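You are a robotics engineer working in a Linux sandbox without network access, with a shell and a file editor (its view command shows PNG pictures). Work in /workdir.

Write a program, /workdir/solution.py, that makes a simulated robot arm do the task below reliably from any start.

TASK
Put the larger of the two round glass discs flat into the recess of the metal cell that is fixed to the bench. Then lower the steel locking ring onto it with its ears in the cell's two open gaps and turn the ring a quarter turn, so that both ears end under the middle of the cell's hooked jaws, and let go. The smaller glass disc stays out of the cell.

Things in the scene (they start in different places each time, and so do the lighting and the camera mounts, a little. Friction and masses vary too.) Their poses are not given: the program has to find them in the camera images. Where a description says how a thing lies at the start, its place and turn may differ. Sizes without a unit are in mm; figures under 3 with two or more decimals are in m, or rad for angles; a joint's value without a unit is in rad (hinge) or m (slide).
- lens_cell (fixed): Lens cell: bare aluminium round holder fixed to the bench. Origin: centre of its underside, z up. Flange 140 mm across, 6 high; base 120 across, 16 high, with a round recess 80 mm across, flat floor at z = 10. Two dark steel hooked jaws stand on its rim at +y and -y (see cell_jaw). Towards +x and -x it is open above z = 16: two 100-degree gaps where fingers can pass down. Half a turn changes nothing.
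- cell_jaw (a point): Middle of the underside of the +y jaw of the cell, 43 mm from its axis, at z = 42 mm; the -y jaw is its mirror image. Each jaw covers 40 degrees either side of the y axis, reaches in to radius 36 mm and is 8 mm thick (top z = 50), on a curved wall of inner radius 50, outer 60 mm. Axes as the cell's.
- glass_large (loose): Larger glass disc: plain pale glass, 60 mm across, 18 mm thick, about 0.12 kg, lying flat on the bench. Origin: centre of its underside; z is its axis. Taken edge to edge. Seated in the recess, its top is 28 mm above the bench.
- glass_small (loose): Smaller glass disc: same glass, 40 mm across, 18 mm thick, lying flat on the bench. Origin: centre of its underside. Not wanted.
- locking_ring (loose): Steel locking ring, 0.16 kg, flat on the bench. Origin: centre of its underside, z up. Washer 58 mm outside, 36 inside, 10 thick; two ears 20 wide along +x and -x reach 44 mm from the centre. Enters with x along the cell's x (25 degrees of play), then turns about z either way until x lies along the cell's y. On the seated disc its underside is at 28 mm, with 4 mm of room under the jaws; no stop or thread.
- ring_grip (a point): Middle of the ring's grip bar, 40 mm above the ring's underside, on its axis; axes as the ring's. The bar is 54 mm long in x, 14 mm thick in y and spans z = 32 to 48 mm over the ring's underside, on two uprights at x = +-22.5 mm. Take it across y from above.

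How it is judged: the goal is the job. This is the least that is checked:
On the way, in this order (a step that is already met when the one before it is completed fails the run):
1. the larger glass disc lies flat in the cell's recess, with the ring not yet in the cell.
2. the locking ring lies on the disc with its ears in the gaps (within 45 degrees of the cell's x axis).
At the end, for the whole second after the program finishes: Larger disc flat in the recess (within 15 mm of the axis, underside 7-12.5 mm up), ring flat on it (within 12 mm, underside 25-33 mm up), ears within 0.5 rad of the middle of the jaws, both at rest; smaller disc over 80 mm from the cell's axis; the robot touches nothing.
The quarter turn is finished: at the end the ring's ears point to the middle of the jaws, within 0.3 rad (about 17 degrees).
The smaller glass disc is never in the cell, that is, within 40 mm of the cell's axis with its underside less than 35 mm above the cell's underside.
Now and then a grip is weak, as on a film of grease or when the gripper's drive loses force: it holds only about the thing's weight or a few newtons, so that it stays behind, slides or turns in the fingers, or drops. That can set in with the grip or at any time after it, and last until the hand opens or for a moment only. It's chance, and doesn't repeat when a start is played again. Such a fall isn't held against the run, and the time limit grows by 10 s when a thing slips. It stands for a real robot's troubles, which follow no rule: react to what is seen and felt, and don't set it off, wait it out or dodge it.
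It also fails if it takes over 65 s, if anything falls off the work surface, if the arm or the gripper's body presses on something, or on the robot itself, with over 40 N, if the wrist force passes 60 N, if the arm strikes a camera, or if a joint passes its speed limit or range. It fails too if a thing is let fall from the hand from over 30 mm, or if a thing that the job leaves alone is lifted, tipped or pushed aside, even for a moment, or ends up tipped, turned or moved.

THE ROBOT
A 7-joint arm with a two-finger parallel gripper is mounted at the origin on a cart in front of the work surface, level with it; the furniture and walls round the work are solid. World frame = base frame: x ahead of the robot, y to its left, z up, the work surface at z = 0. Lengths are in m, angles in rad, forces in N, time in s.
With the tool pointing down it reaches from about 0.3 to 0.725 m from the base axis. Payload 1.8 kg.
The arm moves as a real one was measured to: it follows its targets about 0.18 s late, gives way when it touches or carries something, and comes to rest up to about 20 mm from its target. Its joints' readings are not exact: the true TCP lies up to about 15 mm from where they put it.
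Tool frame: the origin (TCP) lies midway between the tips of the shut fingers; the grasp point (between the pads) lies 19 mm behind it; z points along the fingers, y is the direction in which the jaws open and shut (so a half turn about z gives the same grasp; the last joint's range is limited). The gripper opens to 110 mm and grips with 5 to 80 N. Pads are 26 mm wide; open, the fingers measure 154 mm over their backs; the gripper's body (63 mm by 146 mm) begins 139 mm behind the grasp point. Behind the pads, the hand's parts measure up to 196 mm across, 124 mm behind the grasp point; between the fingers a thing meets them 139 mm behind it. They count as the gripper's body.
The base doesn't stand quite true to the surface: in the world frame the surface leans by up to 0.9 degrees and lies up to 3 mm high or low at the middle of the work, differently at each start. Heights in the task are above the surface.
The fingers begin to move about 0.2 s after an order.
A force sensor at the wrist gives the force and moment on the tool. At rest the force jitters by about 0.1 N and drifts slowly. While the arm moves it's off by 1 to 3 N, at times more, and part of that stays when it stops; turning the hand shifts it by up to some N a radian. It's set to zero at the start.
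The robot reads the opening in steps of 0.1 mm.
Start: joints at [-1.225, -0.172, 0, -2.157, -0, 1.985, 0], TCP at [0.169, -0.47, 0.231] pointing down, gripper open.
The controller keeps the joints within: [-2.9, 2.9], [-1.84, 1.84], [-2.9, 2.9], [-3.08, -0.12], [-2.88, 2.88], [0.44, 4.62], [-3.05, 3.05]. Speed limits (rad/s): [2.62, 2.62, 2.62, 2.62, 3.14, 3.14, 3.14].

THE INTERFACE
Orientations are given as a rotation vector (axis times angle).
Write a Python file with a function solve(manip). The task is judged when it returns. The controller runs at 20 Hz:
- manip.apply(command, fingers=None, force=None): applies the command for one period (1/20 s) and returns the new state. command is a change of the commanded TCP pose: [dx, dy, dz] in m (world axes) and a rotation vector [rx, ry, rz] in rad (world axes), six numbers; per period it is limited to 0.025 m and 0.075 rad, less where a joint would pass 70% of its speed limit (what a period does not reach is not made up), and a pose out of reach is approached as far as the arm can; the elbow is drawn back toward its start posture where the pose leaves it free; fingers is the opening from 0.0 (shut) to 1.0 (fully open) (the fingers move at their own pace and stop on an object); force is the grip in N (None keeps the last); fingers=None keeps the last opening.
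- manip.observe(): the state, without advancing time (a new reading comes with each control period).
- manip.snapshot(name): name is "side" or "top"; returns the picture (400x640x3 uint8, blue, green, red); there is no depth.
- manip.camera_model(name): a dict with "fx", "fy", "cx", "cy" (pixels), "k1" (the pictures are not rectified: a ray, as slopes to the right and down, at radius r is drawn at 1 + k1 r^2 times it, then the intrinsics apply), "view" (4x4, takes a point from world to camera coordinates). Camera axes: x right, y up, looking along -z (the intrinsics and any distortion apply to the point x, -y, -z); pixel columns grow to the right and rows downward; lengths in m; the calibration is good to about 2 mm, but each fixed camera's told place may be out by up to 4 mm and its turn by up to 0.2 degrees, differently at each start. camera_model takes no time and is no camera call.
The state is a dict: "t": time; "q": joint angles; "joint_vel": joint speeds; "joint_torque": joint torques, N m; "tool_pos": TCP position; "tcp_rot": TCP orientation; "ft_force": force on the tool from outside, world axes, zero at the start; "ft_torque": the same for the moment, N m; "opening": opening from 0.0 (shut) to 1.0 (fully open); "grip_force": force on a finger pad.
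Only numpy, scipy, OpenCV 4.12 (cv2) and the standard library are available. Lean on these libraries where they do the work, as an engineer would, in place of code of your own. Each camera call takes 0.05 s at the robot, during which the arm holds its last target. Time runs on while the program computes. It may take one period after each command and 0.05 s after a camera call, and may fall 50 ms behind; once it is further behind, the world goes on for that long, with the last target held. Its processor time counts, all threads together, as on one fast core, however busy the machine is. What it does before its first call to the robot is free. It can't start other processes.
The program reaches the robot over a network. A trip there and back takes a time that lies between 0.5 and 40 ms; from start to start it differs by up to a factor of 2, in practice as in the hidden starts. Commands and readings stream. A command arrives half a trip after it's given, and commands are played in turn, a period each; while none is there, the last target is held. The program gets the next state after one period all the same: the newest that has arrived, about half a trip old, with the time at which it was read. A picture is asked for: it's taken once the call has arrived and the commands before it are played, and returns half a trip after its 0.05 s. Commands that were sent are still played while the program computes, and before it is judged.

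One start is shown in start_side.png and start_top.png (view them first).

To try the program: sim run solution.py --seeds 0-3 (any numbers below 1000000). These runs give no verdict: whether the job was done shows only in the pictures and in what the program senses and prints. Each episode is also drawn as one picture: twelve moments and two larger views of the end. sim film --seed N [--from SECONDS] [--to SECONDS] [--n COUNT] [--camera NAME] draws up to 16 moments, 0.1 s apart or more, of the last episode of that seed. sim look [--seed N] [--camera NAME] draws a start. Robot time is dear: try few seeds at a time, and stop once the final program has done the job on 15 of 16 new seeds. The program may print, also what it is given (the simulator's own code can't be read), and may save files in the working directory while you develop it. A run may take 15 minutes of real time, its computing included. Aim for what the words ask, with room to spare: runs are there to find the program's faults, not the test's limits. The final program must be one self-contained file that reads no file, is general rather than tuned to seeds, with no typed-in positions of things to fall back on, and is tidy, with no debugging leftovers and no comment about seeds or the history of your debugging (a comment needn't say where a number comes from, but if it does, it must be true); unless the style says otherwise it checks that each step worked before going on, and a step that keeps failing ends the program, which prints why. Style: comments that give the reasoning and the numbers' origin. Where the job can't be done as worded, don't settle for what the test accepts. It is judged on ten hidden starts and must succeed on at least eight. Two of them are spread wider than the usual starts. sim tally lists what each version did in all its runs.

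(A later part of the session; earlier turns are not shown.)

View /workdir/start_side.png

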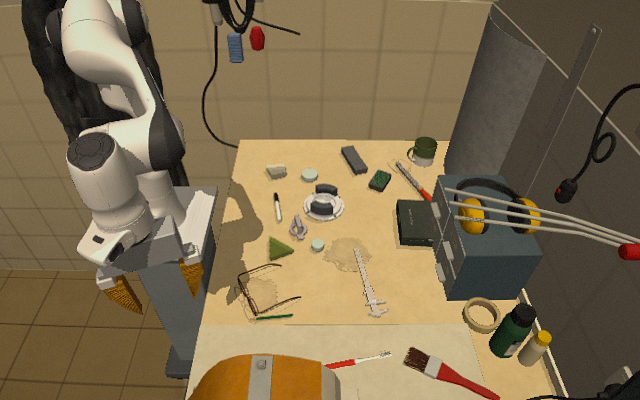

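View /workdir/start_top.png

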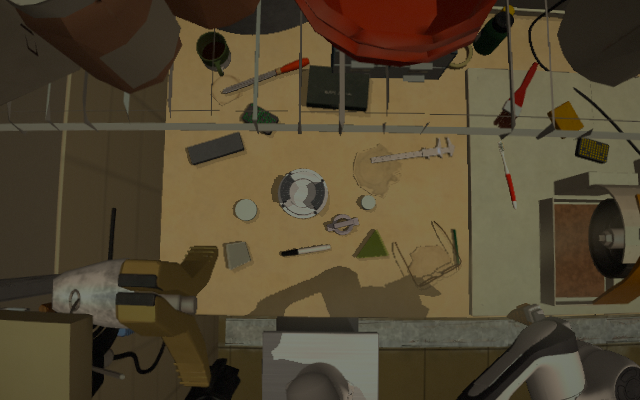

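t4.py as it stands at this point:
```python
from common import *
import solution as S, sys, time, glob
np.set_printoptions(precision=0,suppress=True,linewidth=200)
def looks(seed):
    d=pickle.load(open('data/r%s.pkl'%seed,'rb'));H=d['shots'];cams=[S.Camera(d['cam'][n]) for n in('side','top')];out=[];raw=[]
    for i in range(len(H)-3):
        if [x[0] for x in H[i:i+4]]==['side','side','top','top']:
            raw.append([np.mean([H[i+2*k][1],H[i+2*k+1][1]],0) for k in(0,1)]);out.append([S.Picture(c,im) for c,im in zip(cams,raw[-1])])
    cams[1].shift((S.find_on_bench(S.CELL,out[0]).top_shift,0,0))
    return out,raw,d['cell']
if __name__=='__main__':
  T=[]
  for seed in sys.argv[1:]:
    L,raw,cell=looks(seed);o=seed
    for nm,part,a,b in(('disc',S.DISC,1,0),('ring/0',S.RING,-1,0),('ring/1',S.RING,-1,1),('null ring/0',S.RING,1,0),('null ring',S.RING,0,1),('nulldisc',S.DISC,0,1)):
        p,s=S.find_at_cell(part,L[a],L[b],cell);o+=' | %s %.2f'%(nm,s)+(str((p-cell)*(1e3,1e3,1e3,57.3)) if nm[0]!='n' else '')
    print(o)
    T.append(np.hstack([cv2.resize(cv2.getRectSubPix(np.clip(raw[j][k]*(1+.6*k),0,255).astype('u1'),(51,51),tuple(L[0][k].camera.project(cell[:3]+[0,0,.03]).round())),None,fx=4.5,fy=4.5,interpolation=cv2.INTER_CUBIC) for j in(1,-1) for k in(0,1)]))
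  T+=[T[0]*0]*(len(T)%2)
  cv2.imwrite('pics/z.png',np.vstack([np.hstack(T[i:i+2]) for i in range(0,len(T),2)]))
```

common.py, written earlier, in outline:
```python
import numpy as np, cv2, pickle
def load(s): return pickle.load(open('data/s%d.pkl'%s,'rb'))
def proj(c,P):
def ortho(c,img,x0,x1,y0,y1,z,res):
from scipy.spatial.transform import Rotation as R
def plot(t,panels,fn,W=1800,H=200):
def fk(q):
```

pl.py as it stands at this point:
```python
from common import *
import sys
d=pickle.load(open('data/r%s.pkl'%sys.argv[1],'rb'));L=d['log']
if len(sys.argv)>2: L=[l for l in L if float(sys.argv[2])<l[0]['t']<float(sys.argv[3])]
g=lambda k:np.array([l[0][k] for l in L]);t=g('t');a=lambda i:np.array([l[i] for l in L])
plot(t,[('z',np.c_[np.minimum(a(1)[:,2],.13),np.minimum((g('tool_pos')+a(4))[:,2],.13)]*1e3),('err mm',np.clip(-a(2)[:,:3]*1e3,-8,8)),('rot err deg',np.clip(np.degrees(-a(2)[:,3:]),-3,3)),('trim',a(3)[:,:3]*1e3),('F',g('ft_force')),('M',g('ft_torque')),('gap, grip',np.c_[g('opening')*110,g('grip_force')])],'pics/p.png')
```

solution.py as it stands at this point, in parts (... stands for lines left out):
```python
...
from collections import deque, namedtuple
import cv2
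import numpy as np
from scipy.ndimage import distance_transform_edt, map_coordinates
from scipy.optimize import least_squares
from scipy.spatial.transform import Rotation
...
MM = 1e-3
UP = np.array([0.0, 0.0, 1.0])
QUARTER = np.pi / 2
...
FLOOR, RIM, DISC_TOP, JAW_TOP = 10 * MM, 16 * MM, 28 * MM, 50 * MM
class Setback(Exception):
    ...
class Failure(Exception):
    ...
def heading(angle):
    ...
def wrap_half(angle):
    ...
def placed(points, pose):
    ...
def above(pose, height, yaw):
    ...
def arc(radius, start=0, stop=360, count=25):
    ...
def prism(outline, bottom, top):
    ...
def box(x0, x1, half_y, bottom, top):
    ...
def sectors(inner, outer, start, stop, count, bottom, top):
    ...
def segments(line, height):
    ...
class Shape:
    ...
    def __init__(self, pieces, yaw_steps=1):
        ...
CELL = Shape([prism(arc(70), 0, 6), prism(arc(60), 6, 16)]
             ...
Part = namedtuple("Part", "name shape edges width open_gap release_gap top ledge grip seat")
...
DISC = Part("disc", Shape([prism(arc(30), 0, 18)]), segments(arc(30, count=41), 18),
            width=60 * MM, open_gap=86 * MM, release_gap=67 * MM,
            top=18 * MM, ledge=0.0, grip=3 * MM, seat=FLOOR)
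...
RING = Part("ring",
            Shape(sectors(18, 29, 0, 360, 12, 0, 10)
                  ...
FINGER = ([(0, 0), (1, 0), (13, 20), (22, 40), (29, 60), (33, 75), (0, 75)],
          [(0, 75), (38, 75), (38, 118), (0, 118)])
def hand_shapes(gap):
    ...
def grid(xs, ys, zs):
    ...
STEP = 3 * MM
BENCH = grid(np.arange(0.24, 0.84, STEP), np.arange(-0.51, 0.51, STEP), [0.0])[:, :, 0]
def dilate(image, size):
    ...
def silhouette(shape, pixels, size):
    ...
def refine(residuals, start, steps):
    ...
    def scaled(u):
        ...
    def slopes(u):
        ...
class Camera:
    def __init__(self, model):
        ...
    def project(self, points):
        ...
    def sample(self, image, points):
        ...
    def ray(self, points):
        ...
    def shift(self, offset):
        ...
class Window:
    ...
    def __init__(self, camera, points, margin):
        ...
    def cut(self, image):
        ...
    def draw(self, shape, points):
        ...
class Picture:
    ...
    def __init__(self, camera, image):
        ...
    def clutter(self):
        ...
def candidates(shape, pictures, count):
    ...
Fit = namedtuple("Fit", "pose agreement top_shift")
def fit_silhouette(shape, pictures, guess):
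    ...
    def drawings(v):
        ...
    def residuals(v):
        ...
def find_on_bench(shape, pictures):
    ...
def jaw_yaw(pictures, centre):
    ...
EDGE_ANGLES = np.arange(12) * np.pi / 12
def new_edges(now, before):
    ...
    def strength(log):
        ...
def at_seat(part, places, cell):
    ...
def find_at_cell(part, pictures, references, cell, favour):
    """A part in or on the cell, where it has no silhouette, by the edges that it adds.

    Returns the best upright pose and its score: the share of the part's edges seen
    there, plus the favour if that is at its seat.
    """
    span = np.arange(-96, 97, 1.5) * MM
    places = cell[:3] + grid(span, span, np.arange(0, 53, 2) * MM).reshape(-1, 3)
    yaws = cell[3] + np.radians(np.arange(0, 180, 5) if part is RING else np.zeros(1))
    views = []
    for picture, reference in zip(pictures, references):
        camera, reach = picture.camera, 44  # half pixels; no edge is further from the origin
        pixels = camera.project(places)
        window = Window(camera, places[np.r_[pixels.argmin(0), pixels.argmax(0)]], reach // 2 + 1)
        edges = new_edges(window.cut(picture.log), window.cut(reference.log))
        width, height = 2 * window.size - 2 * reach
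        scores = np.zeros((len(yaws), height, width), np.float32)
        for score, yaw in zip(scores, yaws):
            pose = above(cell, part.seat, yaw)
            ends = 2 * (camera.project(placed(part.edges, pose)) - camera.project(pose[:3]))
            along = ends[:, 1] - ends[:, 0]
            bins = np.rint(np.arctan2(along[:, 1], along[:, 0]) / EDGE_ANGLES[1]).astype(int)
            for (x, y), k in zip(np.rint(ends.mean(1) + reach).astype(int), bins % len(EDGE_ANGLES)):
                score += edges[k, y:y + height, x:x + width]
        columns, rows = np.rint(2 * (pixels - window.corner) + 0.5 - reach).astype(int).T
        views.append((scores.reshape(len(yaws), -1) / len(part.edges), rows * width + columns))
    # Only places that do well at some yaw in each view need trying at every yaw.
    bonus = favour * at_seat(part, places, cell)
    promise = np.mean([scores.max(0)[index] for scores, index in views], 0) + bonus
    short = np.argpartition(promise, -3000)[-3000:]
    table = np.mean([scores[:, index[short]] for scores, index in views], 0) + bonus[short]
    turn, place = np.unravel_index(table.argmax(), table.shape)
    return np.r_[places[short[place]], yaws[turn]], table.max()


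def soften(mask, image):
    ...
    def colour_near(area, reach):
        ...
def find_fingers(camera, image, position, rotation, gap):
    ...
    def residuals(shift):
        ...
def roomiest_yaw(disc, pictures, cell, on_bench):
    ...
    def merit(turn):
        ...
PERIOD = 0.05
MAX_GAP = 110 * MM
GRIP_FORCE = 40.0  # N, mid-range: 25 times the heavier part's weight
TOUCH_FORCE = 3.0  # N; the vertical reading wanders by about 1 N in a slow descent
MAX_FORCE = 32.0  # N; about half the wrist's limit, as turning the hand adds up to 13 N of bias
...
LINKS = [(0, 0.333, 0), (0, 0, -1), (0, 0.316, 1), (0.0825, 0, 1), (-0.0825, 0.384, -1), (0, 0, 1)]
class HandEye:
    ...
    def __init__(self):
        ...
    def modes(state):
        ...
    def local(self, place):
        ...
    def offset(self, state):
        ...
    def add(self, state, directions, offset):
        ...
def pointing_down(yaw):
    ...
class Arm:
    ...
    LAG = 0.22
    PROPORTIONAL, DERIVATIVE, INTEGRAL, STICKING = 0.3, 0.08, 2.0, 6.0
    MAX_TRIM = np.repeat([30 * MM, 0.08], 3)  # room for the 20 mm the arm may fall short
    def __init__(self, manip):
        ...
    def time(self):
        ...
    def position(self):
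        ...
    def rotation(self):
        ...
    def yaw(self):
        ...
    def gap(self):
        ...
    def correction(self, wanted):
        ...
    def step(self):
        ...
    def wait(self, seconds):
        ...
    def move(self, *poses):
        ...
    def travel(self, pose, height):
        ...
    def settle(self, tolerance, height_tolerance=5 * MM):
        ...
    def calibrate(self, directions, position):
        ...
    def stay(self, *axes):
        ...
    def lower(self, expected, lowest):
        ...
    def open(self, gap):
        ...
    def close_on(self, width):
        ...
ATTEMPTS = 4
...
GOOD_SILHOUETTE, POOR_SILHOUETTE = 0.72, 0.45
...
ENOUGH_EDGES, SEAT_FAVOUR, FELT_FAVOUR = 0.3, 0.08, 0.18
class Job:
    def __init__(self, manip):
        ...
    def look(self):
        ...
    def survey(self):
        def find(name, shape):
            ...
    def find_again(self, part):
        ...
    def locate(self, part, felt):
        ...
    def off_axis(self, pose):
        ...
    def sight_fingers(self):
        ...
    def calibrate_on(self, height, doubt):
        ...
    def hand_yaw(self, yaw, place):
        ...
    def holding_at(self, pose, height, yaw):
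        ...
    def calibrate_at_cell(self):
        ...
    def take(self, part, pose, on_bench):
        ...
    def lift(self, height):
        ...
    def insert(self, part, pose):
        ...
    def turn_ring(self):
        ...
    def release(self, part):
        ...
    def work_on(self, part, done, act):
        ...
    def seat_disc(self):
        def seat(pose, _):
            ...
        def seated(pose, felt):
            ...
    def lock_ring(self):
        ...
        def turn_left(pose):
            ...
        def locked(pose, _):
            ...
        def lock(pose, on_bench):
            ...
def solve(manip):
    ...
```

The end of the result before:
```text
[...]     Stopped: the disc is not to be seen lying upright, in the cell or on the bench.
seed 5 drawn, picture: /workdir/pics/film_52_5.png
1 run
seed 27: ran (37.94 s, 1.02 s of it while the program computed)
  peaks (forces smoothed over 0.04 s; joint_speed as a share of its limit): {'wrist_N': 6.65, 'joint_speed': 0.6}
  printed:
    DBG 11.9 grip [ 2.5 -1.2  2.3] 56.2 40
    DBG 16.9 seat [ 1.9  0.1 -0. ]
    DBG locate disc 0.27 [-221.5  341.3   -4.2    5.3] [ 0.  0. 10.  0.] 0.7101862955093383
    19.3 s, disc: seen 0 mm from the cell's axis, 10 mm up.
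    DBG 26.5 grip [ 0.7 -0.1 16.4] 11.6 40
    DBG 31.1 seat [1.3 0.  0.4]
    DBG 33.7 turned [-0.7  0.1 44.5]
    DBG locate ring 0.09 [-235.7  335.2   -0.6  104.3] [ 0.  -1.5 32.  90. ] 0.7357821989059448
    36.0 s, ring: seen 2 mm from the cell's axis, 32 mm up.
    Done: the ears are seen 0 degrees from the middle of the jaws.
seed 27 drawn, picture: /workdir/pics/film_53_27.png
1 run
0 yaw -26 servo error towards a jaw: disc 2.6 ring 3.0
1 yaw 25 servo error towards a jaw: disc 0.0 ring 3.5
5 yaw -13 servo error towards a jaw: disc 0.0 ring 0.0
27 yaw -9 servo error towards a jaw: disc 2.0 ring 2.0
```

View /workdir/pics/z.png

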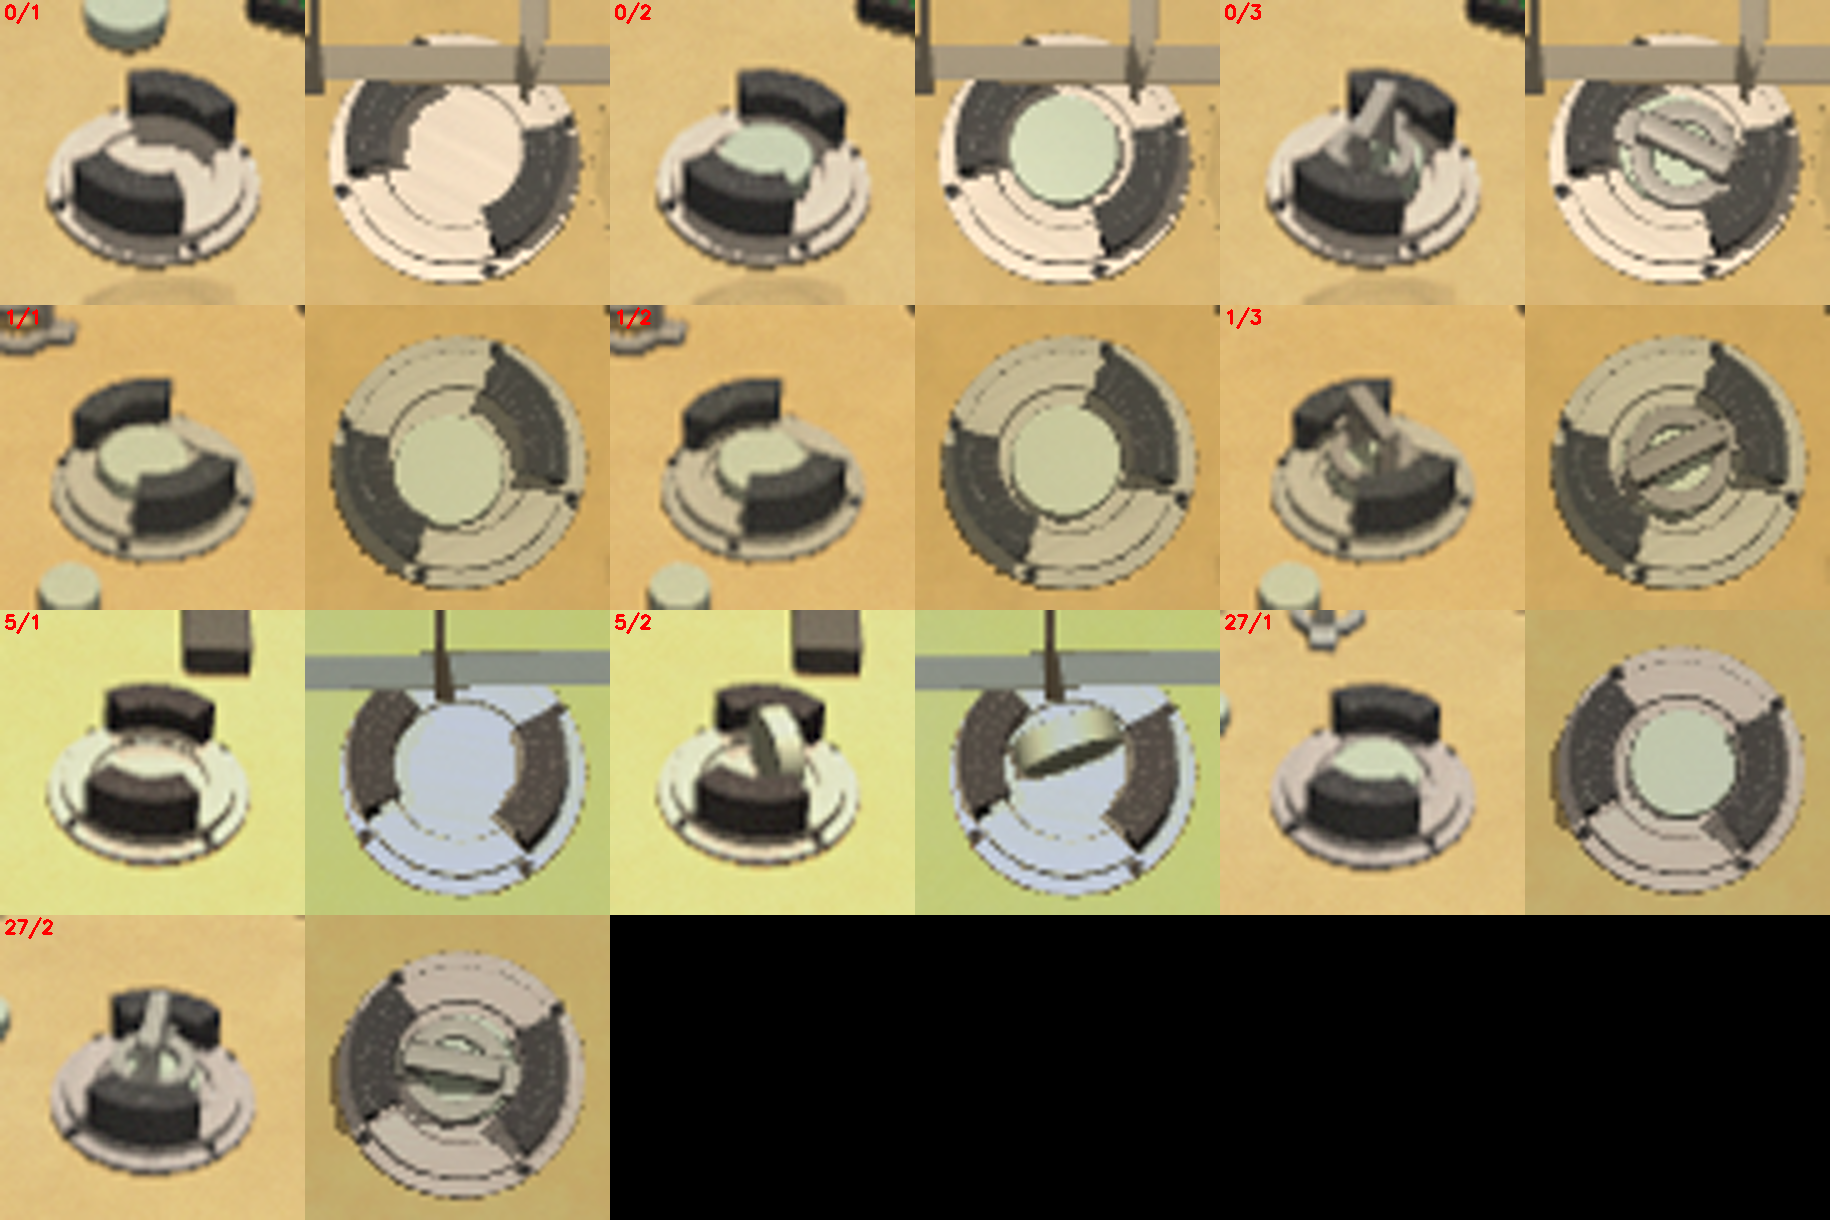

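```bash
cd /workdir; cat > t7.py <<'E'
from t4 import *
import types
np.set_printoptions(precision=1,suppress=True,linewidth=200)
src=open('solution.py').read().replace('np.arange(-96, 97, 1.5)','np.arange(-14, 14, .4)').replace('np.arange(0, 53, 2) * MM','[part.seat]')
M=types.ModuleType('m');exec(src,M.__dict__)
for seed in sys.argv[1:]:
    L,raw,cell=looks(seed);d=pickle.load(open('data/r%s.pkl'%seed,'rb'));G=d['log']
    k=[i for i,l in enumerate(G) if 9<l[0]['opening']*110<13.5 and l[0]['grip_force']>10];e=k[-1];b=e
    while b-1 in k:b-=1
    xa=lambda i:R.from_rotvec(G[i][0]['tcp_rot']).apply((1,0,0))
    o=[]
    for v in(0,1):
        p,s=M.find_at_cell(M.RING,L[-1][v:v+1],L[0][v:v+1],cell,0);o.append((p-cell)[:2]*1e3)
    F=np.array([l[0]['ft_torque'][2] for l in G[e-55:e]])
    print(seed,'side',o[0],'top',o[1],'along tool x %.1f'%(np.mean(o,0)@xa(e)[:2]),'pick x axis',xa(b)[:2],'end axis',xa(e)[:2],'pick y %.2f'%G[b][0]['tool_pos'][1],'Mz range %.2f'%np.ptp(F))
E
python3 t7.py 0 1 7 8 9 10 11 13 21 22 24 27
```

```text
0 side [-1.6 -3.6] top [ 0.  -3.6] along tool x -3.6 pick x axis [ 0.4 -0.9] end axis [0.4 0.9] pick y 0.18 Mz range 0.35
1 side [ 0.8 -2. ] top [ 2.  -1.6] along tool x 2.2 pick x axis [ 1.  -0.3] end axis [ 0.4 -0.9] pick y 0.24 Mz range 0.14
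7 side [-0.8  1.2] top [-0.4  2.4] along tool x -1.6 pick x axis [-0.1 -1. ] end axis [-0.3 -1. ] pick y -0.16 Mz range 0.07
8 side [ 0.8 -3.6] top [-4.8 -5.2] along tool x 3.7 pick x axis [1.  0.2] end axis [ 0.3 -1. ] pick y 0.06 Mz range 0.12
9 side [ 1.2 -0.8] top [0.8 1.2] along tool x 0.0 pick x axis [1.  0.1] end axis [ 0.2 -1. ] pick y 0.35 Mz range 0.06
10 side [-0.4  2. ] top [-4.8 -0.4] along tool x 0.1 pick x axis [-0.9 -0.5] end axis [-0.3 -0.9] pick y 0.03 Mz range 0.15
11 side [-0.8 -5.2] top [ 0.  -3.6] along tool x -4.1 pick x axis [-0.6 -0.8] end axis [0.4 0.9] pick y -0.16 Mz range 0.05
13 side [-0.4 -1.2] top [-7.2 -4.8] along tool x 3.7 pick x axis [ 1.  -0.3] end axis [-0.2 -1. ] pick y 0.32 Mz range 0.13
21 side [2.  2.4] top [ 2. -2.] along tool x 0.9 pick x axis [1.  0.1] end axis [0.3 0.9] pick y -0.21 Mz range 0.10
22 side [ 0.8 -2. ] top [-0.4  2. ] along tool x 0.0 pick x axis [ 0.9 -0.5] end axis [ 0.1 -1. ] pick y 0.05 Mz range 0.13
24 side [ 0.8 -2.8] top [ 0.8 -4.8] along tool x 3.8 pick x axis [0.8 0.6] end axis [-0. -1.] pick y 0.15 Mz range 0.23
27 side [-0.8  2.8] top [ 0.8 -1.6] along tool x -0.6 pick x axis [-0.1 -1. ] end axis [-0.2 -1. ] pick y 0.25 Mz range 0.05
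```

```bash
cd /workdir; cat > t8.py <<'E'
from common import *
import sys
np.set_printoptions(precision=1,suppress=True,linewidth=200)
for seed in sys.argv[1:]:
    G=pickle.load(open('data/r%s.pkl'%seed,'rb'))['log'];g=np.array([l[0]['opening']*110 for l in G]);f=np.array([l[0]['grip_force'] for l in G]);Fz=np.array([l[0]['ft_force'][2] for l in G]);P=np.array([l[0]['tool_pos'] for l in G])
    a=np.nonzero((abs(g-56)<3)&(f>10))[0][-1];k=np.nonzero((abs(g-11.5)<2)&(f>10))[0];b=k[-1];s=b
    while s-1 in k:s-=1
    c=[i for i in range(s-45,s-2) if Fz[i]>2]
    print(seed,'offset change at cell',(G[b][4]-G[a][4])*1e3,'hand slide while on the washer',(P[c[-1]+1]-P[c[0]])*1e3 if c else '')
E
python3 t8.py 0 1 7 8 9 10 11 13 21 22 24 27; grep -h -e sight -e touch run_{0,24,13,27}.log; python3 pl.py 0 33 45
```

View /workdir/pics/p.png

```text
0 offset change at cell [0.2 0.1 0.2] hand slide while on the washer [0.8 0.5 0.1]
1 offset change at cell [ 0.2  0.  -0. ] hand slide while on the washer [0.3 0.1 0.1]
7 offset change at cell [ 0.1 -0.3  0. ] hand slide while on the washer [ 0.6 -0.1  0.4]
8 offset change at cell [ 0.1 -0.2  0.1] hand slide while on the washer [0.9 0.1 0.5]
9 offset change at cell [ 0.1 -0.1 -0.3] hand slide while on the washer [0.1 0.4 0.4]
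10 offset change at cell [-0.1 -0.4 -0.1] hand slide while on the washer [1.  0.1 0.1]
11 offset change at cell [0.2 0.2 0. ] hand slide while on the washer [0.5 0.1 0.4]
13 offset change at cell [-0.5  0.6 -0.6] hand slide while on the washer [1.  0.8 0.5]
21 offset change at cell [0.6 0.4 0.3] hand slide while on the washer [ 0.5 -0.1  0.3]
22 offset change at cell [ 0.1 -0.3  0. ] hand slide while on the washer [0.4 0.5 0.5]
24 offset change at cell [ 0.4 -0.2 -0.3] hand slide while on the washer [0.6 0.2 0.3]
27 offset change at cell [-0.  -0.2  0. ] hand slide while on the washer [1.1 0.4 0.2]
    DBG 5.0 sight [-5.6  7.8  0. ] 0.007
    DBG 8.0 touch -5.4
    DBG 10.9 sight [-0.9  1.   0. ] 0.01
    DBG 12.2 touch -0.9
    DBG 20.3 sight [-0.2 -1.   0. ] 0.007
    DBG 21.5 touch 1.3
    DBG 32.9 sight [-0.4  0.7  0. ] 0.007
    DBG 34.6 touch 0.9
    DBG 4.5 sight [-7.  -1.1  0. ] 0.005
    DBG 5.7 touch -16.5
    DBG 8.3 sight [-1.6 -2.5  0. ] 0.008
    DBG 9.5 touch 0.4
    DBG 22.4 sight [0.1 5.3 0. ] 0.008
    DBG 24.4 touch -1.5
    DBG 32.0 sight [0.5 0.9 0. ] 0.011
    DBG 33.5 touch -1.0
    DBG 5.6 sight [-8.   7.6  0. ] 0.008
    DBG 8.1 touch -3.2
    DBG 10.6 sight [ 0.1 -1.1  0. ] 0.007
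    DBG 11.8 touch 1.0
    DBG 20.9 sight [-0.7  3.1  0. ] 0.012
    DBG 22.4 touch -1.0
    DBG 5.0 sight [-3.8  8.   0. ] 0.007
    DBG 6.9 touch -3.7
    DBG 9.5 sight [0.3 0.  0. ] 0.005
    DBG 10.9 touch 0.5
    DBG 22.4 sight [-0.2 -0.8  0. ] 0.01
    DBG 24.6 touch 0.5
```

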